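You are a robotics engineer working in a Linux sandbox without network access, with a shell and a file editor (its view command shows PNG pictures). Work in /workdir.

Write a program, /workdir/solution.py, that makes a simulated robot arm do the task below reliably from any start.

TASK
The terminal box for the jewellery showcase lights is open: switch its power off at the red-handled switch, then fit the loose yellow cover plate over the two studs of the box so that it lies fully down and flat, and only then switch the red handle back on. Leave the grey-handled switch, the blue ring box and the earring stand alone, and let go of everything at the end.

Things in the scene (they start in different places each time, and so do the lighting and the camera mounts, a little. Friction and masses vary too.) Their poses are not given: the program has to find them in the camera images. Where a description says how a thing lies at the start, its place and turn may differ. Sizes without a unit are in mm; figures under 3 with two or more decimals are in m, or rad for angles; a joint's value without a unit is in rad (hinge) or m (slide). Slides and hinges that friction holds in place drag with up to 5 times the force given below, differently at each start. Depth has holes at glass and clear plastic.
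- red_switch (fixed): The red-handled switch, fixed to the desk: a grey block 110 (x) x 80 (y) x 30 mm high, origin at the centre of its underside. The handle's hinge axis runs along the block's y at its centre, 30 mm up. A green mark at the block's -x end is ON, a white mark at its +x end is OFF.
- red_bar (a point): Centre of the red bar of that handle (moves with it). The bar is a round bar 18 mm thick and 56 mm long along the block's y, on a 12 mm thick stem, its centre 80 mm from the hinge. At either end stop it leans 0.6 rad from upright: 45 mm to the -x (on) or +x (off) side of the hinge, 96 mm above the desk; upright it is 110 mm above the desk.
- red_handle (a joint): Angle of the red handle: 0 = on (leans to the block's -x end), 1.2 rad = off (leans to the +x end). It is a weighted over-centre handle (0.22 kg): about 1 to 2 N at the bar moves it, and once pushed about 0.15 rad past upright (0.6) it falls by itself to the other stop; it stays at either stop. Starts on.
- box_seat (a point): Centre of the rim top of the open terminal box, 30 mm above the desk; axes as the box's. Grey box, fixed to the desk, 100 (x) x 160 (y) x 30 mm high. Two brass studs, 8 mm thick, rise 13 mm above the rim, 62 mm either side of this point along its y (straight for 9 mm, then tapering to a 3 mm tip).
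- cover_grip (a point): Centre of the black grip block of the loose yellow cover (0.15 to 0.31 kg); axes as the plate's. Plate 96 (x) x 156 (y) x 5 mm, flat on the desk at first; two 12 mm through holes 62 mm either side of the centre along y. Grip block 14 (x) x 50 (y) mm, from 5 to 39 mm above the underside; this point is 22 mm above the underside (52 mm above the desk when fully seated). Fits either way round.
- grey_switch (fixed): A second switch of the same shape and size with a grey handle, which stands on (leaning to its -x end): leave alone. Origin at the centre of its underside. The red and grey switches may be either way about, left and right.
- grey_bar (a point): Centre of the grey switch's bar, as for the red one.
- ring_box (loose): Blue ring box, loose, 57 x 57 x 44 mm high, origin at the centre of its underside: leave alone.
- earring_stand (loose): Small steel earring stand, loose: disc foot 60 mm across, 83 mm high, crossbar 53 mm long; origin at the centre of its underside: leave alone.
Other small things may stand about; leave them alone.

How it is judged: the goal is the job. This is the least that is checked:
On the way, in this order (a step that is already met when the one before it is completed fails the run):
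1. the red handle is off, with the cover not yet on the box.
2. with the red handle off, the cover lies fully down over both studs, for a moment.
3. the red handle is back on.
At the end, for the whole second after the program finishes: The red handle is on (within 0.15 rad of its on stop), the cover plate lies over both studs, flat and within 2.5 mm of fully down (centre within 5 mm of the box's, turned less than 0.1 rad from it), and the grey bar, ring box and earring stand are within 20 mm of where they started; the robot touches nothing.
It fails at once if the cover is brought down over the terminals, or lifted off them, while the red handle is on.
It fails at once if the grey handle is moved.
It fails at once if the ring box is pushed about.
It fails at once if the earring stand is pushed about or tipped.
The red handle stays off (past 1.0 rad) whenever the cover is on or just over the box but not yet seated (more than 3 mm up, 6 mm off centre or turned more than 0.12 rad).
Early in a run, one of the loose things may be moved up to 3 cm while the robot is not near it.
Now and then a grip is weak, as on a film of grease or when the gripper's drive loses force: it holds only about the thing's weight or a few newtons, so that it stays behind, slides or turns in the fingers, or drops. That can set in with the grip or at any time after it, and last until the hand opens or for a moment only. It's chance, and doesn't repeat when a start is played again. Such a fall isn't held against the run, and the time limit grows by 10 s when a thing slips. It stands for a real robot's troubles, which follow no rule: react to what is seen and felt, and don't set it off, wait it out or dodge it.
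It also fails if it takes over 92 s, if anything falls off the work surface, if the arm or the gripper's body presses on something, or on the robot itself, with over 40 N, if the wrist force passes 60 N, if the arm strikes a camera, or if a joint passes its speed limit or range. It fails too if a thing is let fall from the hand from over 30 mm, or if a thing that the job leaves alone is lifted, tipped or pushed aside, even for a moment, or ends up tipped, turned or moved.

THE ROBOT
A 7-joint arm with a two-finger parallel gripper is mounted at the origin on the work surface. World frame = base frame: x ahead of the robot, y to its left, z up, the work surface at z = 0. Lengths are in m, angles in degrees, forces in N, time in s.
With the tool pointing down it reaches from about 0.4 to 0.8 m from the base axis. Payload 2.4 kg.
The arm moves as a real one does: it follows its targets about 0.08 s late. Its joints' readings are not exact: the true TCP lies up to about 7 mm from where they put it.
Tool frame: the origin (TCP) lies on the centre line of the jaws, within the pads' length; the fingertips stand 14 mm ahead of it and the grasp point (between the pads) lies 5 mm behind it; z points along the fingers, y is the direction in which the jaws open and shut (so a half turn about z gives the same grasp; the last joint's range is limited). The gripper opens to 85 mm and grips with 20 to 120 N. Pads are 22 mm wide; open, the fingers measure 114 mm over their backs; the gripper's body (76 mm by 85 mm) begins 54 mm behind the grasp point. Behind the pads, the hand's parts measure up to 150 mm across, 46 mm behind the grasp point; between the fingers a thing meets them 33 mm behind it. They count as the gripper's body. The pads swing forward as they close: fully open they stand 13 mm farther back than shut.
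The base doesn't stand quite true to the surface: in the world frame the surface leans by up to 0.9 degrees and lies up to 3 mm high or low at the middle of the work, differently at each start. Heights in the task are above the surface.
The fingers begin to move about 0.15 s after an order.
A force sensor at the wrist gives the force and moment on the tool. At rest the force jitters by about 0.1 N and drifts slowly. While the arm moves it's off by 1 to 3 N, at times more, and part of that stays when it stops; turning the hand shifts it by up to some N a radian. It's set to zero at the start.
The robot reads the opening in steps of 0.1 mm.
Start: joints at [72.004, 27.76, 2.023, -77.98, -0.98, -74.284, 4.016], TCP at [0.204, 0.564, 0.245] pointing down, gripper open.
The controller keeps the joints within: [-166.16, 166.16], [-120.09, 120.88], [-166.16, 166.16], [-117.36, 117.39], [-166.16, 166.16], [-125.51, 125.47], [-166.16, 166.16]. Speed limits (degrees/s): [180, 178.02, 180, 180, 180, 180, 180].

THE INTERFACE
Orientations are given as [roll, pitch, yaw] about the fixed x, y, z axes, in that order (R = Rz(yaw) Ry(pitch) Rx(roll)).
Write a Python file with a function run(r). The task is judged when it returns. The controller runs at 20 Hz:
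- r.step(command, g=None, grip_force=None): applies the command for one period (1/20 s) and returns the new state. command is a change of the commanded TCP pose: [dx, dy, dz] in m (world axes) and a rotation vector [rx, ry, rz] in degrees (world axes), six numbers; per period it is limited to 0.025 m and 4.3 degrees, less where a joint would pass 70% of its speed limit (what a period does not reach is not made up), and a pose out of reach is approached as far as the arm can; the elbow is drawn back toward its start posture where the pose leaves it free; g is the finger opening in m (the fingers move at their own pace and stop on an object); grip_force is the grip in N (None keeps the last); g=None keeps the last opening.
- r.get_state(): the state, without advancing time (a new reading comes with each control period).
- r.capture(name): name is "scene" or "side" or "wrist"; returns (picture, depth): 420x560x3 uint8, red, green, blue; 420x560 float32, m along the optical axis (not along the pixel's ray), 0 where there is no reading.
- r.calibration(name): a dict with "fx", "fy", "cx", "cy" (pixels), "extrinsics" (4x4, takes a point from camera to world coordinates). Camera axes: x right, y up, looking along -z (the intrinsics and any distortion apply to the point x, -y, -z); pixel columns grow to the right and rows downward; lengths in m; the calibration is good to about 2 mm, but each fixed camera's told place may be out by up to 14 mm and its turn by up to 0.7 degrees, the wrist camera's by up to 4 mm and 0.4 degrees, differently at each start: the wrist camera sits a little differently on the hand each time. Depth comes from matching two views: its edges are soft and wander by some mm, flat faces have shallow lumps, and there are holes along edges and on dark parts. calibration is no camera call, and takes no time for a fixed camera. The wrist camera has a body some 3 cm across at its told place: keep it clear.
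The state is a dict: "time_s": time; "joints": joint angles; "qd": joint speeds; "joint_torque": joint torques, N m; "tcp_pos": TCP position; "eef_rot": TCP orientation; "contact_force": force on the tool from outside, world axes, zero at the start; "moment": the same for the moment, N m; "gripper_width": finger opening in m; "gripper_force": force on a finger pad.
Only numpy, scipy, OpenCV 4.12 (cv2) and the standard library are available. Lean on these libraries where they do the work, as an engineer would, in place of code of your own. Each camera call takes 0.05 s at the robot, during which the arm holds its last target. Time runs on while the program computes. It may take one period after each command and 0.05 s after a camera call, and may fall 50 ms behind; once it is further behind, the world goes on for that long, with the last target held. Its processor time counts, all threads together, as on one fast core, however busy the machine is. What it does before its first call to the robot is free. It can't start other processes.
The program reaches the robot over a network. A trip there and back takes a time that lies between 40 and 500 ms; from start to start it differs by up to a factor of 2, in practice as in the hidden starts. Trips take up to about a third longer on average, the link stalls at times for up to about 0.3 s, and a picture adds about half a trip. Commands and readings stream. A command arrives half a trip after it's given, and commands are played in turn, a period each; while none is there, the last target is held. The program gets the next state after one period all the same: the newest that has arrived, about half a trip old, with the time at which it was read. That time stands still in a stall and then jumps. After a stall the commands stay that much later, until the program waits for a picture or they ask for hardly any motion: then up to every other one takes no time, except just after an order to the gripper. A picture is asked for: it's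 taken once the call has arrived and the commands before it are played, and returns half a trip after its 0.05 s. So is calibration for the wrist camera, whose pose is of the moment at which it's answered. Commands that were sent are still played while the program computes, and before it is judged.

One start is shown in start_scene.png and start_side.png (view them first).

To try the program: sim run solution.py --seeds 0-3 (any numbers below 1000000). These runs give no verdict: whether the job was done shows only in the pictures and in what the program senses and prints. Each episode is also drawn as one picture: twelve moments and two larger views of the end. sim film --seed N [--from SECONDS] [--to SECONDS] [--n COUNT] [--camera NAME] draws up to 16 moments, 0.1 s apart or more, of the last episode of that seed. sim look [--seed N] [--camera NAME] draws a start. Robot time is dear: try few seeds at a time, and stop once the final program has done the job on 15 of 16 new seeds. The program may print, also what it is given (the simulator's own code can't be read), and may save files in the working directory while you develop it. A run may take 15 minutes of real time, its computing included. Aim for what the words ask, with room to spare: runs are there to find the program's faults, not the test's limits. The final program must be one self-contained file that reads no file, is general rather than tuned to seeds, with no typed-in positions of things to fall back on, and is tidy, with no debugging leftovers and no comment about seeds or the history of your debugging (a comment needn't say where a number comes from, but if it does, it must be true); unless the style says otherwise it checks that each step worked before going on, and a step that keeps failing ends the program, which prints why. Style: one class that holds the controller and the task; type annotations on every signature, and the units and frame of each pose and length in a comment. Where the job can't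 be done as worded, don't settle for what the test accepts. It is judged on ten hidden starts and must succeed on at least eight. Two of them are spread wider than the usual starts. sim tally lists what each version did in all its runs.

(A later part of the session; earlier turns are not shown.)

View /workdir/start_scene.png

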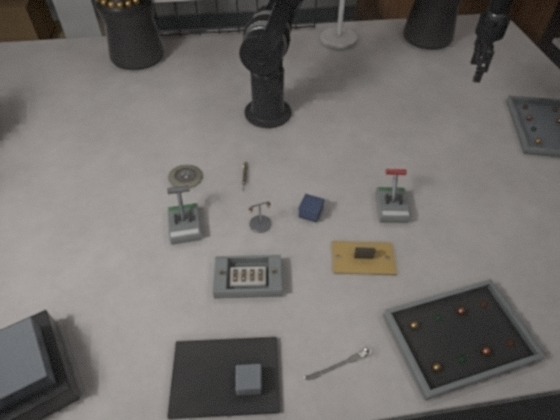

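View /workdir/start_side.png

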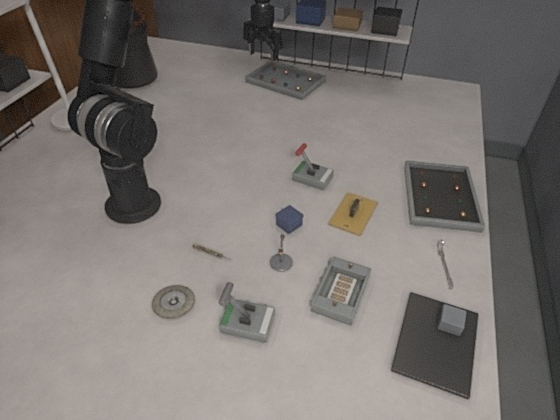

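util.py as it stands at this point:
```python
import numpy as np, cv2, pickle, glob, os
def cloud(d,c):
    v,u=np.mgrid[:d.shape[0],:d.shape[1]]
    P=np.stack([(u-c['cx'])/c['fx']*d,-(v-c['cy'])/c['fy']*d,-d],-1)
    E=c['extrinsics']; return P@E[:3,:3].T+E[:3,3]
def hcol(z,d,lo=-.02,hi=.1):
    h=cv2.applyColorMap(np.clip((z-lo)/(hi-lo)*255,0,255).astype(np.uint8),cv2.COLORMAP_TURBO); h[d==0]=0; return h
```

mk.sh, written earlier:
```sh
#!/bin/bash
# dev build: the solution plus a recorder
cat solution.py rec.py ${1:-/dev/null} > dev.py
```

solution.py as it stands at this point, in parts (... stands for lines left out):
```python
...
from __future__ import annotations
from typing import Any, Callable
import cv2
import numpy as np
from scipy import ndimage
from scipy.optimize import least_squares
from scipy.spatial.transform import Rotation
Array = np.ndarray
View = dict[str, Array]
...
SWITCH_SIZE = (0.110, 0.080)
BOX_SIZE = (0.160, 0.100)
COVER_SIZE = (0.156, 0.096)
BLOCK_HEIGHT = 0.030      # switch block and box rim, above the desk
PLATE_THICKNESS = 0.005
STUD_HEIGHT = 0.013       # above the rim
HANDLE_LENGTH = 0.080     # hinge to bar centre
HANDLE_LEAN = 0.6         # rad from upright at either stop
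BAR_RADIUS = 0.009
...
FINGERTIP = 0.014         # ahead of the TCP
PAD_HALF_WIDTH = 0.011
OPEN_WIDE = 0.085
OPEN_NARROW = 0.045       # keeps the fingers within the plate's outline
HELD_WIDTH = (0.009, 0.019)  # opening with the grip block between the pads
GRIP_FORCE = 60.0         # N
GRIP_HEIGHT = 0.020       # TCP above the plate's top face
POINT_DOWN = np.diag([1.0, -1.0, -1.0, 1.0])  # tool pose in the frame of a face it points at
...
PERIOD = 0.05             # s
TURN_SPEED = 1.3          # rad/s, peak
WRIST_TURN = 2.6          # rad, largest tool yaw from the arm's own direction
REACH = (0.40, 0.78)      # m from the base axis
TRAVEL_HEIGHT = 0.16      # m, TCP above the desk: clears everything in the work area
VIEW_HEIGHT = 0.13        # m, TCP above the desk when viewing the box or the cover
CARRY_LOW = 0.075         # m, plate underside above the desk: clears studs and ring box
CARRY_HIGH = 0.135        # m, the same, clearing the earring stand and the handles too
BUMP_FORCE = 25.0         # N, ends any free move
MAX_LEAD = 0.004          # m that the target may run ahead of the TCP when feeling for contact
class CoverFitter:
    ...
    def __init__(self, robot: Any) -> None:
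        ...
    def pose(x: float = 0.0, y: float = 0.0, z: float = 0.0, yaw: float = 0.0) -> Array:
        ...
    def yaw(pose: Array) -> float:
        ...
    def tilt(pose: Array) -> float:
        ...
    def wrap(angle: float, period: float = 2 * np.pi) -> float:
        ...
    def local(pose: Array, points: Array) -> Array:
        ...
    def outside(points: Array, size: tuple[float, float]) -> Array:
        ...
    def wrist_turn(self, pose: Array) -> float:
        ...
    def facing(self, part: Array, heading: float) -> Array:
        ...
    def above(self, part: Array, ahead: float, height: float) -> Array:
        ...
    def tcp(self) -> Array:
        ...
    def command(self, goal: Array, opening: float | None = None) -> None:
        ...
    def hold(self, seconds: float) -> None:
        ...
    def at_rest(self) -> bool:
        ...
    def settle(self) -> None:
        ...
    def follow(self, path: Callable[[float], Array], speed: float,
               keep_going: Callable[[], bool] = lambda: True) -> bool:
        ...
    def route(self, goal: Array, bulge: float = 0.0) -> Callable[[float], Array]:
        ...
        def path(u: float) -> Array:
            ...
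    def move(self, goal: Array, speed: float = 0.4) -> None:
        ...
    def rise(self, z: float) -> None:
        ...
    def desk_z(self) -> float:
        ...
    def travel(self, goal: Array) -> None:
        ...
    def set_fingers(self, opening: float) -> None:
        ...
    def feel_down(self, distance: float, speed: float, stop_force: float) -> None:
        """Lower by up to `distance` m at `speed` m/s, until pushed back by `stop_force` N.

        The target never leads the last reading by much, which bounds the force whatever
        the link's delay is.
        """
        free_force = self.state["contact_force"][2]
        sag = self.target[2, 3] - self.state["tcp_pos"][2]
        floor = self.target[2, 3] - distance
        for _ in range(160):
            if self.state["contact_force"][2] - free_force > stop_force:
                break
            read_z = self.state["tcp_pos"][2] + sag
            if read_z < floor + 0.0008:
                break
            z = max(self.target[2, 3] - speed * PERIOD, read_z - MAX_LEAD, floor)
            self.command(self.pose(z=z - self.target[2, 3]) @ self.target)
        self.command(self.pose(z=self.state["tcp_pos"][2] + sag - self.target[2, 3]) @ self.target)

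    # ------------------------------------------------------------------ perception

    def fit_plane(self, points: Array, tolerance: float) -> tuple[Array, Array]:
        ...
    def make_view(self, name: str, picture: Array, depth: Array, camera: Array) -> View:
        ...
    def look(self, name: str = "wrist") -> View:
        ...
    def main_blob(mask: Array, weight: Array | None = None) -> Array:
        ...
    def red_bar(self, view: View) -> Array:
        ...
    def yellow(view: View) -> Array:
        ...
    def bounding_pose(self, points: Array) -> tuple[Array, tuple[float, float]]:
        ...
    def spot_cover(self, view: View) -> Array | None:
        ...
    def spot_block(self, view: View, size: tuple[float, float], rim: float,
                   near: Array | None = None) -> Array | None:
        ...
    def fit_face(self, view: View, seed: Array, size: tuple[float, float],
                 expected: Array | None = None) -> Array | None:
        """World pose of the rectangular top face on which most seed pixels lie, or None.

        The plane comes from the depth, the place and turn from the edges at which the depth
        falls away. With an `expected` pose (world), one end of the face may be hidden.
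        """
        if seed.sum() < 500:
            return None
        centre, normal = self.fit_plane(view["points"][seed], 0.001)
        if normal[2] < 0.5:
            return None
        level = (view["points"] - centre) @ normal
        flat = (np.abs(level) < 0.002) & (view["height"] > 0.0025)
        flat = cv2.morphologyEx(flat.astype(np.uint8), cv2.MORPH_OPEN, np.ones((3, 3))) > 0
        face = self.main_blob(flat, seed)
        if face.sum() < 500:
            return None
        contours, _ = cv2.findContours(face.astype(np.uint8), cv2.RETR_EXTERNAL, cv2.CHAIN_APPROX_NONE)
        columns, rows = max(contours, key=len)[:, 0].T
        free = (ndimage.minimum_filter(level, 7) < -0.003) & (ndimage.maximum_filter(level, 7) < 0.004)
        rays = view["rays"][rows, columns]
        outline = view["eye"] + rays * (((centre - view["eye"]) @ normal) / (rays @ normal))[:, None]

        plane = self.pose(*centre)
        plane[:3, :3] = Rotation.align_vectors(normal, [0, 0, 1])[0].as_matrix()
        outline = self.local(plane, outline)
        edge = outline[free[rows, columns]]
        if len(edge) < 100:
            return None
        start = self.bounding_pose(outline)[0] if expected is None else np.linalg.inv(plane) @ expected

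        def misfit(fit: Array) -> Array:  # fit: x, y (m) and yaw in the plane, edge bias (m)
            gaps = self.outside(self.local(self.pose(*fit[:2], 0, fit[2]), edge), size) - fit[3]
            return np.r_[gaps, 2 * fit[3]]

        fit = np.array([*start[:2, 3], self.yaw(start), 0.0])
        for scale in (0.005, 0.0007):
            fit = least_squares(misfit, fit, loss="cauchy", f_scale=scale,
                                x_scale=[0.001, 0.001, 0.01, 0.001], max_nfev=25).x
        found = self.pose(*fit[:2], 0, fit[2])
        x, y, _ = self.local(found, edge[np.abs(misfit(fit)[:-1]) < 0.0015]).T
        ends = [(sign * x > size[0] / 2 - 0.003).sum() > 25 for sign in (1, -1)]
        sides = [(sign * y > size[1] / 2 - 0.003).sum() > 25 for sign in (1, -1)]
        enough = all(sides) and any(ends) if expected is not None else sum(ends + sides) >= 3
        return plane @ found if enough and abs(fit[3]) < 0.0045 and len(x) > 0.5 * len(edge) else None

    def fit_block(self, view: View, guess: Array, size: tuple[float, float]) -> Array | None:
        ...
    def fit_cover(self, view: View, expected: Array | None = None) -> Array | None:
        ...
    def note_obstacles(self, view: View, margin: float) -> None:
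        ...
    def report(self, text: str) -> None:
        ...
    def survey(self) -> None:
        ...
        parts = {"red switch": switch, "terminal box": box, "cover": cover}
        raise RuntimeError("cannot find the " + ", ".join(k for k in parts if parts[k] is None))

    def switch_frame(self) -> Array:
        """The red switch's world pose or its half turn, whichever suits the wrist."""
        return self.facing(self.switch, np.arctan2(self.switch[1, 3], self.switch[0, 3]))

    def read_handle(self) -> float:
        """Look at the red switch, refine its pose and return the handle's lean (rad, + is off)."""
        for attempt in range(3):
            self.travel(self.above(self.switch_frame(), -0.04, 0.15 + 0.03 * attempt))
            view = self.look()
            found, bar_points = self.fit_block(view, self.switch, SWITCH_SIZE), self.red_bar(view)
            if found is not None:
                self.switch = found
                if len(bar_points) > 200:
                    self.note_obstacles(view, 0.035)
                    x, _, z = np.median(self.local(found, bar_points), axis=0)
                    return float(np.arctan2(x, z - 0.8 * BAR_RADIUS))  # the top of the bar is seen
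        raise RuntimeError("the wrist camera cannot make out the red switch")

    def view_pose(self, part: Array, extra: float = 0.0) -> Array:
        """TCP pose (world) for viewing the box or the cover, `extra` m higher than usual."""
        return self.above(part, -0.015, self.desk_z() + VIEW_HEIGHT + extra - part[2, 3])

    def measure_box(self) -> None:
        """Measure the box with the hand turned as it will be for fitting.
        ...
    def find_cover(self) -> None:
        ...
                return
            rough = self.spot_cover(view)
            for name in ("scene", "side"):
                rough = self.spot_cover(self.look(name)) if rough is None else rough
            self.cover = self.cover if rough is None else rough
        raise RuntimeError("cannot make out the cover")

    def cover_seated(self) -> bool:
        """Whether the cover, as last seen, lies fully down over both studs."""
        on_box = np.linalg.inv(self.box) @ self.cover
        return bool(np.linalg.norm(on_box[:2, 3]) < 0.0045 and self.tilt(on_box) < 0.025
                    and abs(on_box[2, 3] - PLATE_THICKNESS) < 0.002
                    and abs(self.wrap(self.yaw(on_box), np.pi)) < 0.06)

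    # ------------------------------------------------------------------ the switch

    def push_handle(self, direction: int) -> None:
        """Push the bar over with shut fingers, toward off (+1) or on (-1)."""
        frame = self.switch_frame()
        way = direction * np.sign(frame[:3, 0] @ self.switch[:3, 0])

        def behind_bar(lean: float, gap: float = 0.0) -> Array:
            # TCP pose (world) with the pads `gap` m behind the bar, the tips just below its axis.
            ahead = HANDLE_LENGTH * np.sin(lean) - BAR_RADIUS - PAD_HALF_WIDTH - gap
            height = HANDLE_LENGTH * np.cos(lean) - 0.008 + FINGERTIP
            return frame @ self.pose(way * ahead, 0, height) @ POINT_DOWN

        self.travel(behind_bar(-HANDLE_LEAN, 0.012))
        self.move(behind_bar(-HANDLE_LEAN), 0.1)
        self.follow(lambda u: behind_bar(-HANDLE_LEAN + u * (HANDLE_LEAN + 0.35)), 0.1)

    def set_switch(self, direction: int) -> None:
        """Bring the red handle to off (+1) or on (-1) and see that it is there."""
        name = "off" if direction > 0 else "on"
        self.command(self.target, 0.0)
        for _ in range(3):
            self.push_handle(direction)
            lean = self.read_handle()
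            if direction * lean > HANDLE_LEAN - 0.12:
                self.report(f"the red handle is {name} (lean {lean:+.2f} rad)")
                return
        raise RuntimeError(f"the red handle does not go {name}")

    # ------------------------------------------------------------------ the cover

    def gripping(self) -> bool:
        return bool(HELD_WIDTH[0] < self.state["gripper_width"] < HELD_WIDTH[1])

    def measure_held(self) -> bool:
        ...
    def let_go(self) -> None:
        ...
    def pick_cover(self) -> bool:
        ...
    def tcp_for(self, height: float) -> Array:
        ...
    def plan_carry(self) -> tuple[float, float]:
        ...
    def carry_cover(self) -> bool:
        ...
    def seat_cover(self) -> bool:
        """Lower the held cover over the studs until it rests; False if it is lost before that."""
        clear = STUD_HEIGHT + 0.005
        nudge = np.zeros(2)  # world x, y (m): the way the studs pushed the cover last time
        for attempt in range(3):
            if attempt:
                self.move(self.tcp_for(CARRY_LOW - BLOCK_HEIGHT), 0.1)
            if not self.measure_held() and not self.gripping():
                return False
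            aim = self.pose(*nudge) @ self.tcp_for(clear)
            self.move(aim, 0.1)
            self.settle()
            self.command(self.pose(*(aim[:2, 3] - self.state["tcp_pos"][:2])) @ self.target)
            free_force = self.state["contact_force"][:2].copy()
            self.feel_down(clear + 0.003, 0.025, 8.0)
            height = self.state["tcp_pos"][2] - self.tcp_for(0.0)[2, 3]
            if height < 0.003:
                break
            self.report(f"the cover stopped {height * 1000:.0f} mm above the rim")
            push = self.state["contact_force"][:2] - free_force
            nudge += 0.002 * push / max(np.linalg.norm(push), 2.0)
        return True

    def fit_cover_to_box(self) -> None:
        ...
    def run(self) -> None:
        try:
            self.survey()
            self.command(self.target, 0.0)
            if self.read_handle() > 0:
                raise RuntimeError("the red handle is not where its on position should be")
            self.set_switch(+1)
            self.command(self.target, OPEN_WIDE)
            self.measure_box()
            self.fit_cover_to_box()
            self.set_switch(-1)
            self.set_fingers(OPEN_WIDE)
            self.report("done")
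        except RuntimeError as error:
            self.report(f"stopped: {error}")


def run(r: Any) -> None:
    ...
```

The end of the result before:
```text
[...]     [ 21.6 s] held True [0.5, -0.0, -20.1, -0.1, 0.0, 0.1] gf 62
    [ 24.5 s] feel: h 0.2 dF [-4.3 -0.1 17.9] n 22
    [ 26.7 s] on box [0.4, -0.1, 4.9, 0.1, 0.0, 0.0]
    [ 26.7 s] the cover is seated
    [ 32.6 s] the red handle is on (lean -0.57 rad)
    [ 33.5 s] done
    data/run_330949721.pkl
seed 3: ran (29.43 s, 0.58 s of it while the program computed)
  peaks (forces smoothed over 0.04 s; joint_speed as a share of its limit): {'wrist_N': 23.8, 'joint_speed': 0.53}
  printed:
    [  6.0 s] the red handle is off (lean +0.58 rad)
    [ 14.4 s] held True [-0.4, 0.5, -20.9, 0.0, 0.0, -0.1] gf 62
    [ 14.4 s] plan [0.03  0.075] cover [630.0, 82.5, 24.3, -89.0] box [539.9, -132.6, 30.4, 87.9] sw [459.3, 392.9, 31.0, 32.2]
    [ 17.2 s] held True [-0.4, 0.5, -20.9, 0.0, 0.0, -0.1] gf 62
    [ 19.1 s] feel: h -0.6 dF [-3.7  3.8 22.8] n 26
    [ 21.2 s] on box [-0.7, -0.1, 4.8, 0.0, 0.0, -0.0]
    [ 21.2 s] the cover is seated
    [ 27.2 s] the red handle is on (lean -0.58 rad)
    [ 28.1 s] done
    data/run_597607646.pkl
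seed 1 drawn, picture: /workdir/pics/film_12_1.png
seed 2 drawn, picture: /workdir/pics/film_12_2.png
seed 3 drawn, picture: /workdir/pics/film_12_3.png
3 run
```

```bash
cd /workdir; sim film --seed 1 --from 2.6 --to 4.6 --n 12 --camera side; python3 - <<'E'
from util import *
np.set_printoptions(precision=3,suppress=True,linewidth=200)
pics,log,_,_=pickle.load(open('data/run_460751371.pkl','rb'))
for s,g in log[-45:]: print(round(s['time_s'],2),s['tcp_pos'],g[:3,3],s['contact_force'],s['gripper_width'])
cv2.imwrite('m.png',np.hstack([p[1][...,::-1] for p in pics]))
E
```

View /workdir/pics/film_12_1.png

View /workdir/m.png

```text
picture: /workdir/pics/part_0_1.png
1.93 [0.479 0.299 0.181] [0.478 0.301 0.18 ] [ 0.301 -0.683 -0.138] 0.0
1.98 [0.479 0.299 0.181] [0.478 0.301 0.18 ] [-0.276 -0.539  0.14 ] 0.0
2.03 [0.478 0.3   0.18 ] [0.478 0.301 0.18 ] [-0.366  0.051  0.039] 0.0
2.08 [0.478 0.301 0.18 ] [0.478 0.301 0.18 ] [-0.22   0.22  -0.187] 0.0
2.13 [0.478 0.301 0.18 ] [0.478 0.301 0.18 ] [-0.727  0.204 -0.143] 0.0
2.38 [0.478 0.301 0.18 ] [0.478 0.301 0.18 ] [-0.351 -0.11  -0.054] 0.0
2.44 [0.478 0.301 0.181] [0.477 0.3   0.18 ] [-0.632  0.002 -0.037] 0.0
2.48 [0.478 0.301 0.181] [0.474 0.299 0.178] [-0.204  0.031 -0.132] 0.0
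2.53 [0.477 0.301 0.18 ] [0.47  0.296 0.176] [-0.008  0.385  0.3  ] 0.0
2.59 [0.475 0.299 0.179] [0.464 0.293 0.173] [0.128 1.192 0.339] 0.0
2.63 [0.472 0.297 0.177] [0.458 0.29  0.17 ] [ 0.589 -0.081  0.693] 0.0
2.68 [0.467 0.294 0.175] [0.452 0.287 0.167] [-0.104 -0.53   0.546] 0.0
2.74 [0.46  0.291 0.171] [0.446 0.284 0.164] [-0.489 -0.24   1.06 ] 0.0
2.79 [0.454 0.288 0.168] [0.442 0.281 0.162] [-0.528 -0.042  0.806] 0.0
2.83 [0.449 0.285 0.166] [0.439 0.28  0.16 ] [-0.473 -0.342  0.095] 0.0
2.88 [0.444 0.282 0.163] [0.438 0.279 0.16 ] [-1.213 -0.122 -0.066] 0.0
2.93 [0.44  0.28  0.162] [0.438 0.279 0.159] [-1.402 -0.54   0.098] 0.0
2.98 [0.438 0.279 0.161] [0.438 0.279 0.156] [-1.416 -0.32  -0.201] 0.0
3.04 [0.438 0.279 0.16 ] [0.438 0.279 0.15 ] [-0.841 -0.317 -0.076] 0.0
3.09 [0.439 0.279 0.159] [0.438 0.279 0.144] [-0.514 -0.088  0.506] 0.0
3.13 [0.44  0.28  0.156] [0.438 0.279 0.136] [-0.65  -0.087  1.474] 0.0
3.19 [0.44  0.28  0.149] [0.438 0.279 0.128] [ 0.057 -0.203  0.18 ] 0.0
3.23 [0.439 0.28  0.142] [0.438 0.279 0.12 ] [-0.093  0.135 -0.417] 0.0
3.28 [0.439 0.28  0.134] [0.438 0.279 0.113] [-0.178  0.167 -0.35 ] 0.0
3.33 [0.438 0.28  0.125] [0.438 0.279 0.108] [-0.907 -0.126 -0.801] 0.0
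3.38 [0.438 0.279 0.118] [0.438 0.279 0.105] [-0.475 -0.822 -0.698] 0.0
3.44 [0.438 0.279 0.11 ] [0.438 0.279 0.104] [-0.261 -0.403  0.067] 0.0
3.49 [0.437 0.279 0.106] [0.439 0.28  0.104] [-0.447 -0.37  -1.247] 0.0
3.53 [0.437 0.279 0.104] [0.441 0.282 0.104] [-1.132 -0.195 -0.89 ] 0.0
3.58 [0.437 0.279 0.103] [0.444 0.284 0.103] [-1.276 -0.673 -0.501] 0.0
3.63 [0.439 0.28  0.103] [0.446 0.286 0.103] [-0.768 -0.507 -0.66 ] 0.0
3.68 [0.442 0.283 0.104] [0.447 0.287 0.103] [-0.936 -0.429 -0.563] 0.0
3.73 [0.445 0.285 0.104] [0.448 0.287 0.104] [ 0.017  0.234 -0.07 ] 0.0
3.78 [0.447 0.287 0.104] [0.448 0.287 0.104] [0.301 0.635 0.161] 0.0
3.84 [0.448 0.288 0.104] [0.449 0.288 0.105] [-0.332  0.139 -0.197] 0.0
3.88 [0.448 0.288 0.104] [0.451 0.289 0.106] [-0.648 -0.268 -0.241] 0.0
3.94 [0.448 0.288 0.105] [0.453 0.291 0.107] [-1.015 -0.537 -0.721] 0.0
3.99 [0.45  0.289 0.106] [0.455 0.293 0.109] [-1.206 -0.343 -0.225] 0.0
4.03 [0.451 0.29  0.107] [0.458 0.295 0.11 ] [-3.28  -1.845 -0.781] 0.0
4.08 [0.453 0.291 0.109] [0.461 0.297 0.112] [-4.314 -2.876  2.675] 0.0
4.13 [0.455 0.293 0.11 ] [0.464 0.3   0.113] [-6.818 -4.145  7.647] -0.0
4.18 [0.457 0.295 0.112] [0.467 0.303 0.114] [-9.422 -5.483 12.856] -0.0
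4.23 [0.46  0.297 0.114] [0.471 0.306 0.115] [-11.19   -6.44   18.292] -0.0
4.29 [0.465 0.3   0.117] [0.475 0.309 0.116] [-12.935  -6.509  25.926] -0.0
4.33 [0.468 0.303 0.118] [0.465 0.3   0.117] [-6.374 -4.246 10.656] -0.0
```

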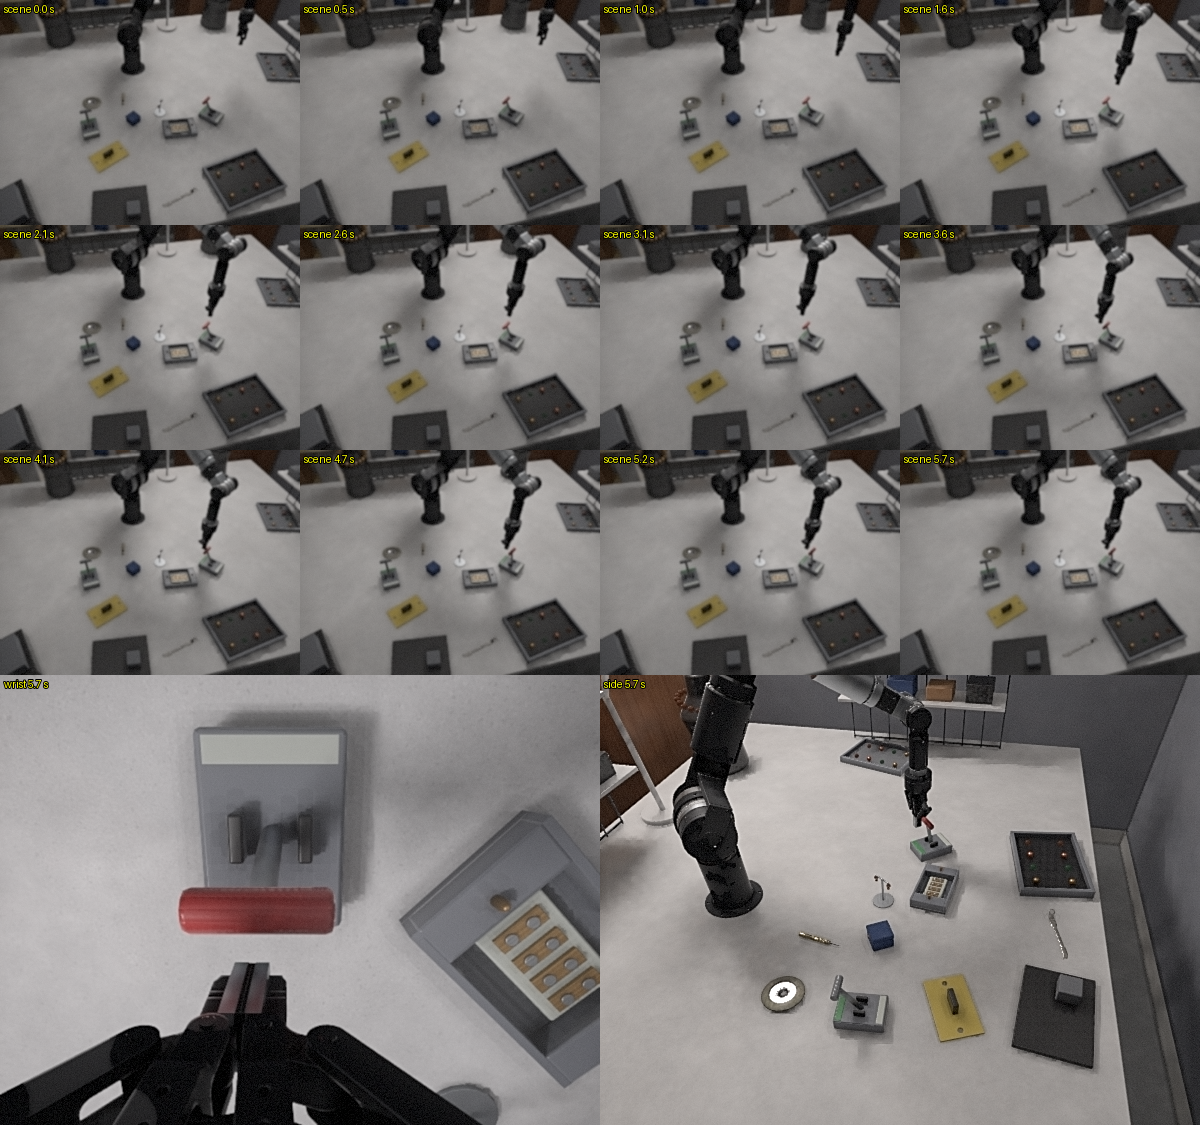

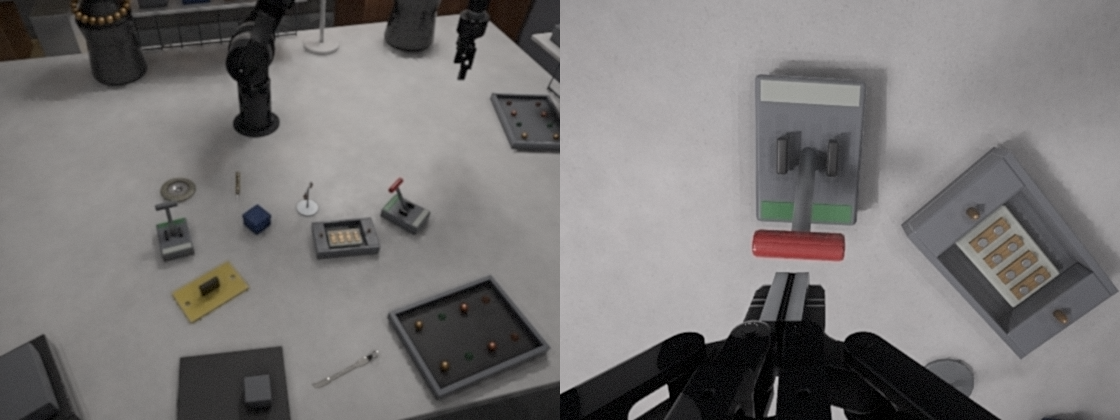

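```bash
cd /workdir; python3 - <<'E'
s=open('/workdir/solution.py').read()
a=s.index("    def push_handle"); b=s.index("    def set_switch")
s=s[:a]+'''    def push_handle(self, direction: int) -> None:
        """Push the bar over with shut fingers, toward off (+1) or on (-1).

        The fingers start well below the bar's axis and rise faster than the bar does, so that
        friction lifts the handle; dragging it down along its stem would lock it.
        """
        frame = self.switch_frame()
        way = direction * np.sign(frame[:3, 0] @ self.switch[:3, 0])

        def behind_bar(lean: float, gap: float = 0.0) -> Array:
            # TCP pose (world) with the pads `gap` m behind the bar at the given lean (rad).
            ahead = HANDLE_LENGTH * np.sin(lean) - BAR_RADIUS - PAD_HALF_WIDTH - gap
            overlap = np.interp(lean, [-HANDLE_LEAN, -0.15], [0.021, 0.011]) + gap / 2
            height = HANDLE_LENGTH * np.cos(lean) - overlap + FINGERTIP
            return frame @ self.pose(way * ahead, 0, height) @ POINT_DOWN

        self.travel(behind_bar(-HANDLE_LEAN, 0.008))
        free_force = self.state["contact_force"].copy()

        def yielding() -> bool:
            return bool(np.linalg.norm(self.state["contact_force"] - free_force) < 10.0)

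        self.move(behind_bar(-HANDLE_LEAN), 0.05)
        if not self.follow(lambda u: behind_bar(u * (HANDLE_LEAN + 0.35) - HANDLE_LEAN), 0.07, yielding):
            self.report("the handle resists")
            self.move(behind_bar(-HANDLE_LEAN, 0.008), 0.1)

'''+s[b:]
s=s.replace('''            if self.state["contact_force"][2] - free_force > stop_force:
                break
            read_z = self.state["tcp_pos"][2] + sag
            if read_z < floor + 0.0008:
                break
            z = max(self.target[2, 3] - speed * PERIOD, read_z - MAX_LEAD, floor)
            self.command(self.pose(z=z - self.target[2, 3]) @ self.target)
        self.command(self.pose(z=self.state["tcp_pos"][2] + sag - self.target[2, 3]) @ self.target)
''','''            read_z = self.state["tcp_pos"][2] + sag
            if self.state["contact_force"][2] - free_force > stop_force:
                self.command(self.pose(z=read_z - self.target[2, 3]) @ self.target)
                return
            if read_z < floor + 0.0018 and self.at_rest():
                return
            z = max(self.target[2, 3] - speed * PERIOD, read_z - MAX_LEAD, floor)
            self.command(self.pose(z=z - self.target[2, 3]) @ self.target)
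''')
s=s.replace("self.feel_down(clear + 0.003, 0.025, 8.0)","self.feel_down(clear + 0.0015, 0.02, 8.0)")
s=s.replace('''            self.command(self.pose(*(aim[:2, 3] - self.state["tcp_pos"][:2])) @ self.target)
''','''            self.command(self.pose(*(aim[:2, 3] - self.state["tcp_pos"][:2])) @ self.target)
''')
open('/workdir/solution.py','w').write(s)
s=open('rec.py').read()
s=s.replace("    def cover_seated","""    def push_handle(s,d):
        n=len(s.log); super().push_handle(d); F=np.array([x[0]['contact_force'] for x in s.log[-42:]]); s.report(f'push maxF {np.linalg.norm(F-F[0],axis=1).max():.1f}')
    def cover_seated""")
open('rec.py','w').write(s)
E
./mk.sh; sim run dev.py --seeds 1,4,5,6 || sim run dev.py --seeds 4-6
```

```text
seed 1: ran (16.84 s, 0.17 s of it while the program computed)
  peaks (forces smoothed over 0.04 s; joint_speed as a share of its limit): {'wrist_N': 1.99, 'joint_speed': 0.19}
  printed:
    [  5.6 s] push maxF 2.6
    [  7.1 s] FIT FAILED pic 2
    [  7.9 s] FIT FAILED pic 3
    [ 12.3 s] push maxF 1.0
    [ 13.8 s] FIT FAILED pic 5
    [ 14.6 s] FIT FAILED pic 6
    [ 15.5 s] FIT FAILED pic 7
    [ 15.5 s] stopped: the wrist camera cannot make out the red switch
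    data/run_967472630.pkl
seed 4: ran (22.0 s, 0.34 s of it while the program computed)
  peaks (forces smoothed over 0.04 s; joint_speed as a share of its limit): {'wrist_N': 2.36, 'joint_speed': 0.22}
  printed:
    [  8.3 s] push maxF 2.9
    [  9.8 s] FIT FAILED pic 2
    [ 14.2 s] push maxF 0.9
    [ 19.1 s] push maxF 1.4
    [ 20.6 s] stopped: the red handle does not go off
    data/run_570470613.pkl
seed 5: ran (35.66 s, 0.52 s of it while the program computed)
  peaks (forces smoothed over 0.04 s; joint_speed as a share of its limit): {'wrist_N': 4.48, 'joint_speed': 0.56}
  printed:
    [  6.8 s] push maxF 1.6
    [  8.3 s] the red handle is off (lean +0.58 rad)
    [ 18.0 s] held True [-0.2, -0.4, -21.0, -0.1, 0.1, -0.0] gf 62
    [ 18.0 s] plan [0.    0.075] cover [555.0, 245.8, 22.3, 84.7] box [675.2, -185.5, 24.9, 87.9] sw [413.3, 386.1, 31.7, -18.8]
    [ 21.8 s] held True [-0.1, -0.4, -21.0, -0.2, 0.1, -0.0] gf 62
    [ 24.0 s] feel: h -0.5 dF [ 0.   0.  -0.1] n 30
    [ 26.2 s] on box [0.3, -0.5, 4.4, 0.1, 0.0, -0.1]
    [ 26.2 s] the cover is seated
    [ 31.9 s] push maxF 1.8
    [ 33.3 s] the red handle is on (lean -0.57 rad)
    [ 34.2 s] done
    data/run_893825984.pkl
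seed 6: ran (37.83 s, 0.65 s of it while the program computed)
  peaks (forces smoothed over 0.04 s; joint_speed as a share of its limit): {'wrist_N': 10.4, 'joint_speed': 0.53}
  printed:
    [  8.0 s] push maxF 2.3
    [  9.4 s] the red handle is off (lean +0.58 rad)
    [ 19.8 s] held True [1.2, -0.8, -20.3, 0.2, 0.1, -0.0] gf 63
    [ 19.8 s] plan [-0.03   0.075] cover [675.7, -216.7, 25.1, 78.7] box [649.8, 224.9, 33.6, 73.7] sw [482.0, -209.3, 35.1, 25.4]
    [ 23.6 s] held True [1.4, -0.8, -20.3, 0.2, 0.1, -0.1] gf 62
    [ 25.7 s] feel: h 0.1 dF [-2.4  0.8 12.2] n 29
    [ 27.9 s] on box [0.5, 0.5, 5.3, -0.1, -0.0, -0.0]
    [ 27.9 s] the cover is seated
    [ 34.2 s] push maxF 3.9
    [ 35.6 s] the red handle is on (lean -0.57 rad)
    [ 36.5 s] done
    data/run_701782402.pkl
seed 1 drawn, picture: /workdir/pics/film_16_1.png
seed 4 drawn, picture: /workdir/pics/film_16_4.png
seed 5 drawn, picture: /workdir/pics/film_16_5.png
seed 6 drawn, picture: /workdir/pics/film_16_6.png
4 run
```

```bash
cd /workdir; python3 - <<'E'
from util import *
rows=[]
for f in ('967472630','570470613'):
  pics,log,L,_=pickle.load(open(f'data/run_{f}.pkl','rb'))
  rows.append(np.hstack([p[1][...,::-1] for p in pics[2:5]]))
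  rows.append(np.hstack([hcol(cloud(p[2],dict(L['wrist'],extrinsics=p[3]))[...,2],p[2]) for p in pics[2:5]]))
cv2.imwrite('m.png',np.vstack(rows))
E
```

View /workdir/m.png

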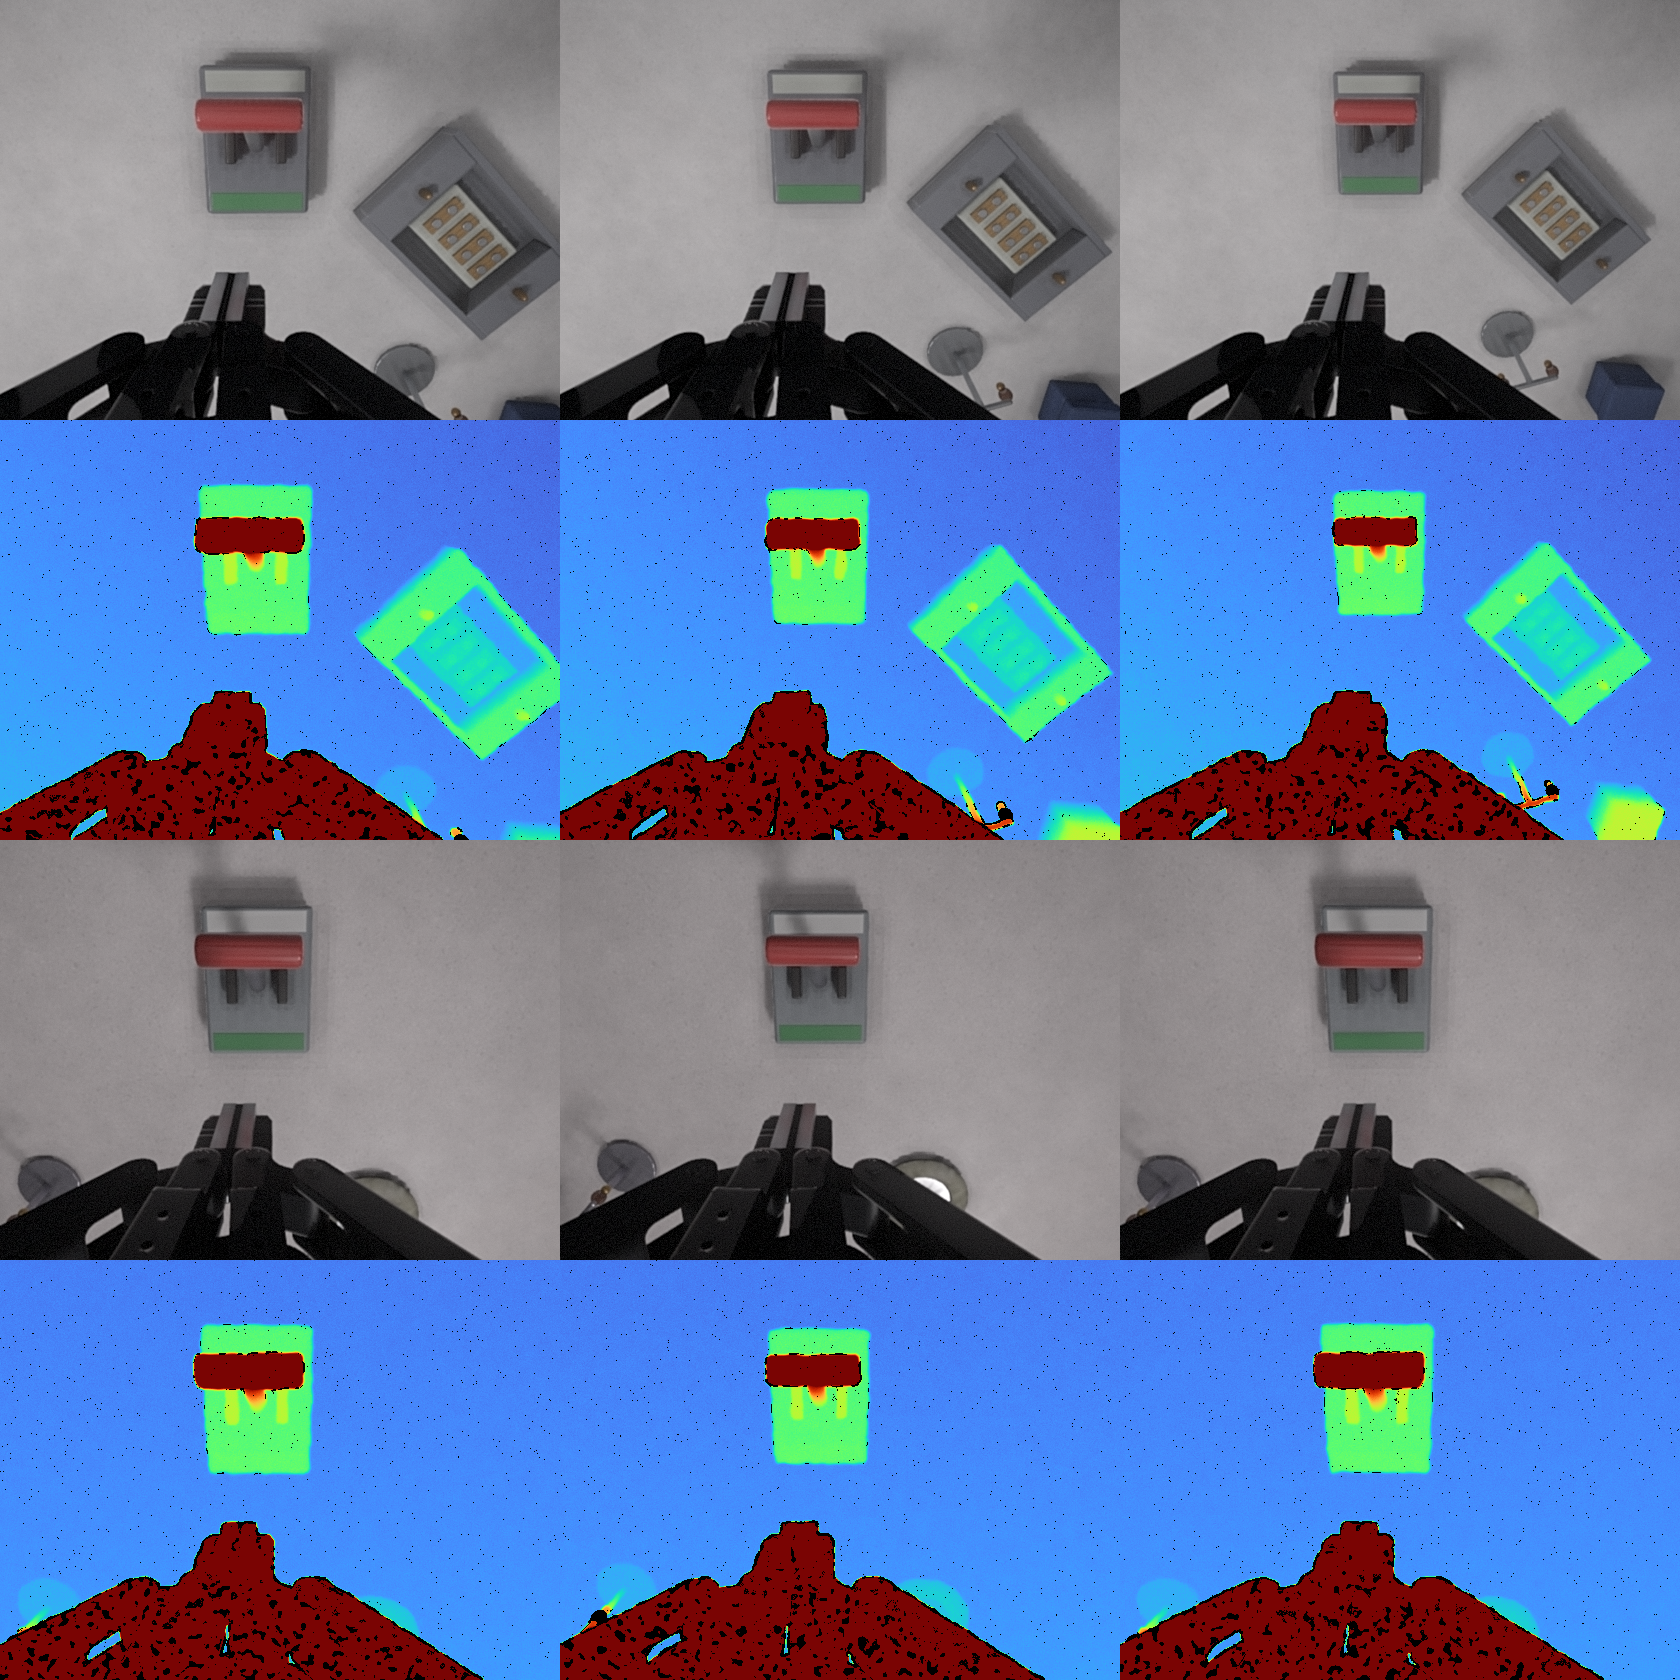

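```bash
cd /workdir; python3 - <<'E'
s=open('/workdir/solution.py').read()
a=s.index("    def read_handle"); b=s.index("    def view_pose")
s=s[:a]+'''    def look_at_switch(self, attempt: int) -> View:
        """View the red switch from above, from higher at each further attempt."""
        self.travel(self.above(self.switch_frame(), -0.04, 0.15 + 0.03 * attempt))
        view = self.look()
        self.note_obstacles(view, 0.035)
        return view

    def measure_switch(self) -> None:
        """Refine the red switch's pose, before its handle is touched."""
        for attempt in range(3):
            found = self.fit_block(self.look_at_switch(attempt), self.switch, SWITCH_SIZE)
            if found is not None:
                self.switch = found
                return
        raise RuntimeError("the wrist camera cannot make out the red switch")

    def read_handle(self) -> float:
        """The red handle's lean from upright (rad, positive toward off)."""
        for attempt in range(3):
            bar_points = self.red_bar(self.look_at_switch(attempt))
            if len(bar_points) > 200:
                x, _, z = np.median(self.local(self.switch, bar_points), axis=0)
                return float(np.arctan2(x, z - 0.8 * BAR_RADIUS))  # the top of the bar is seen
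        raise RuntimeError("the wrist camera cannot make out the red handle")

'''+s[b:]
s=s.replace('''            if self.read_handle() > 0:
                raise RuntimeError("the red handle is not where its on position should be")
''','''            self.measure_switch()
''')
s=s.replace('''        if len(edge) < 100:
            return None
        start = self.bounding_pose(outline)[0] if expected is None else np.linalg.inv(plane) @ expected
''','''        start, extent = self.bounding_pose(outline)
        if expected is not None:
            start = np.linalg.inv(plane) @ expected
        if len(edge) < 100 or (expected is None and min(np.subtract(extent, size)) < -0.012):
            return None
''')
open('/workdir/solution.py','w').write(s)
E
./mk.sh; sim run dev.py --seeds 1,4,7,8,9,10
```

```text
seed 1: ran (18.54 s, 0.4 s of it while the program computed)
  peaks (forces smoothed over 0.04 s; joint_speed as a share of its limit): {'wrist_N': 2.02, 'joint_speed': 0.19}
  printed:
    [  5.8 s] push maxF 2.7
    [ 10.7 s] push maxF 1.1
    [ 15.5 s] push maxF 1.0
    [ 17.2 s] stopped: the red handle does not go off
    data/run_20957424.pkl
seed 4: ran (20.83 s, 0.23 s of it while the program computed)
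  peaks (forces smoothed over 0.04 s; joint_speed as a share of its limit): {'wrist_N': 2.32, 'joint_speed': 0.22}
  printed:
    [  8.2 s] push maxF 2.4
    [ 13.1 s] push maxF 1.3
    [ 17.9 s] push maxF 1.1
    [ 19.4 s] stopped: the red handle does not go off
    data/run_355561821.pkl
seed 7: ran (33.69 s, 0.56 s of it while the program computed)
  peaks (forces smoothed over 0.04 s; joint_speed as a share of its limit): {'wrist_N': 12.46, 'joint_speed': 0.23}
  printed:
    [  6.1 s] push maxF 2.3
    [  7.6 s] the red handle is off (lean +0.59 rad)
    [ 17.1 s] held True [1.3, 1.8, -19.2, 0.1, 0.1, -0.0] gf 62
    [ 17.1 s] plan [0.    0.075] cover [629.3, 80.8, 25.8, -73.2] box [616.1, -260.5, 28.2, 82.1] sw [432.7, 410.8, 35.5, 0.2]
    [ 20.3 s] held True [1.4, 1.7, -19.2, 0.2, 0.1, -0.0] gf 62
    [ 22.2 s] feel: h 0.8 dF [-3.4  2.6 15.1] n 25
    [ 24.3 s] on box [0.6, 0.4, 5.3, 0.1, -0.0, 0.0]
    [ 24.3 s] the cover is seated
    [ 30.0 s] push maxF 5.5
    [ 31.5 s] the red handle is on (lean -0.57 rad)
    [ 32.3 s] done
    data/run_232060306.pkl
seed 8: ran (33.48 s, 0.32 s of it while the program computed)
  peaks (forces smoothed over 0.04 s; joint_speed as a share of its limit): {'wrist_N': 5.96, 'joint_speed': 0.28}
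  printed:
    [  8.4 s] push maxF 1.9
    [  9.9 s] the red handle is off (lean +0.59 rad)
    [ 18.1 s] held True [-0.5, 1.8, -20.9, -0.1, 0.1, 0.1] gf 62
    [ 18.1 s] plan [0.    0.075] cover [639.9, 162.4, 21.7, 81.8] box [643.1, -148.9, 30.8, 79.3] sw [439.7, -264.9, 32.3, 13.5]
    [ 21.0 s] held True [-0.3, 1.9, -21.0, -0.2, 0.1, 0.1] gf 62
    [ 23.0 s] feel: h -0.8 dF [0.3 0.4 1.3] n 27
    [ 25.1 s] on box [0.6, -0.6, 4.5, 0.0, 0.0, -0.0]
    [ 25.1 s] the cover is seated
    [ 29.8 s] push maxF 1.6
    [ 31.3 s] the red handle is on (lean -0.58 rad)
    [ 32.1 s] done
    data/run_788201258.pkl
seed 9: ran (18.32 s, 0.29 s of it while the program computed)
  peaks (forces smoothed over 0.04 s; joint_speed as a share of its limit): {'wrist_N': 2.27, 'joint_speed': 0.19}
  printed:
    [  5.6 s] push maxF 2.5
    [ 10.5 s] push maxF 1.2
    [ 15.3 s] push maxF 1.1
    [ 16.9 s] stopped: the red handle does not go off
    data/run_498949418.pkl
seed 10: ran (21.39 s, 0.22 s of it while the program computed)
  peaks (forces smoothed over 0.04 s; joint_speed as a share of its limit): {'wrist_N': 2.46, 'joint_speed': 0.22}
  printed:
    [  8.5 s] push maxF 2.8
    [ 13.5 s] push maxF 1.2
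    [ 18.4 s] push maxF 1.1
    [ 20.0 s] stopped: the red handle does not go off
    data/run_989942147.pkl
seed 1 drawn, picture: /workdir/pics/film_22_1.png
seed 4 drawn, picture: /workdir/pics/film_22_4.png
seed 7 drawn, picture: /workdir/pics/film_22_7.png
seed 8 drawn, picture: /workdir/pics/film_22_8.png
seed 9 drawn, picture: /workdir/pics/film_22_9.png
seed 10 drawn, picture: /workdir/pics/film_22_10.png
6 run
```

```bash
cd /workdir; cat > t2.py <<'E'
from util import *
from solution import *
import sys
np.set_printoptions(precision=3,suppress=True,linewidth=200)
class R:
    def __init__(s,st,cs): s.st=st; s.cs=cs
    def get_state(s): return s.st
    def calibration(s,n): return s.cs[n]
def load(f):
    pics,log,L,ob=pickle.load(open(f,'rb')); return CoverFitter(R(pics[0][4],L)),pics,log,ob
if __name__=='__main__':
  for f in sys.argv[1:]:
    C,pics,log,_=load(f'data/run_{f}.pkl'); v=C.make_view(*pics[0][:4]); sw=C.spot_block(v,SWITCH_SIZE,.04,np.median(C.red_bar(v),0))
    sw=C.fit_block(C.make_view(*pics[1][:4]),sw,SWITCH_SIZE)
    for p in pics[1:5]:
        b=C.red_bar(C.make_view(*p[:4]))
        if len(b)>200: x,y,z=np.median(C.local(sw,b),0); print(f,round(p[4]['time_s'],1),np.array([x,y,z]),np.arctan2(x,z-.007))
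E
python3 t2.py 20957424 355561821 498949418 989942147 232060306;  sim film --seed 9 --from 4.5 --to 7.5 --n 12 --camera wrist
```

```text
20957424 2.3 [-0.042  0.     0.073] -0.5691533799271615
20957424 7.3 [0.024 0.    0.083] 0.29995302177371586
20957424 12.2 [0.024 0.    0.083] 0.3034903524948692
20957424 17.2 [ 0.024 -0.     0.083] 0.30303137789400225
355561821 4.8 [ 0.043 -0.     0.073] 0.5720753542970713
355561821 9.7 [-0.026 -0.001  0.083] -0.3354681203250402
355561821 14.6 [-0.026 -0.     0.083] -0.33171430510473365
355561821 19.4 [-0.026 -0.     0.083] -0.33068070269334654
498949418 2.1 [-0.043 -0.     0.073] -0.570040309200066
498949418 7.1 [ 0.026 -0.001  0.083] 0.3292355174314361
498949418 12.0 [ 0.026 -0.001  0.083] 0.32746671848302755
498949418 16.9 [ 0.026 -0.001  0.083] 0.3274052087756968
989942147 5.1 [0.043 0.001 0.073] 0.5728002472259991
989942147 10.1 [-0.023  0.001  0.084] -0.2948001345041367
989942147 15.0 [-0.023  0.001  0.083] -0.29194618878506673
989942147 20.0 [-0.023  0.001  0.084] -0.2942857627288093
232060306 2.6 [-0.042 -0.001  0.074] -0.5651887063121406
232060306 7.6 [0.045 0.    0.074] 0.5913588251214497
picture: /workdir/pics/part_1_9.png
```

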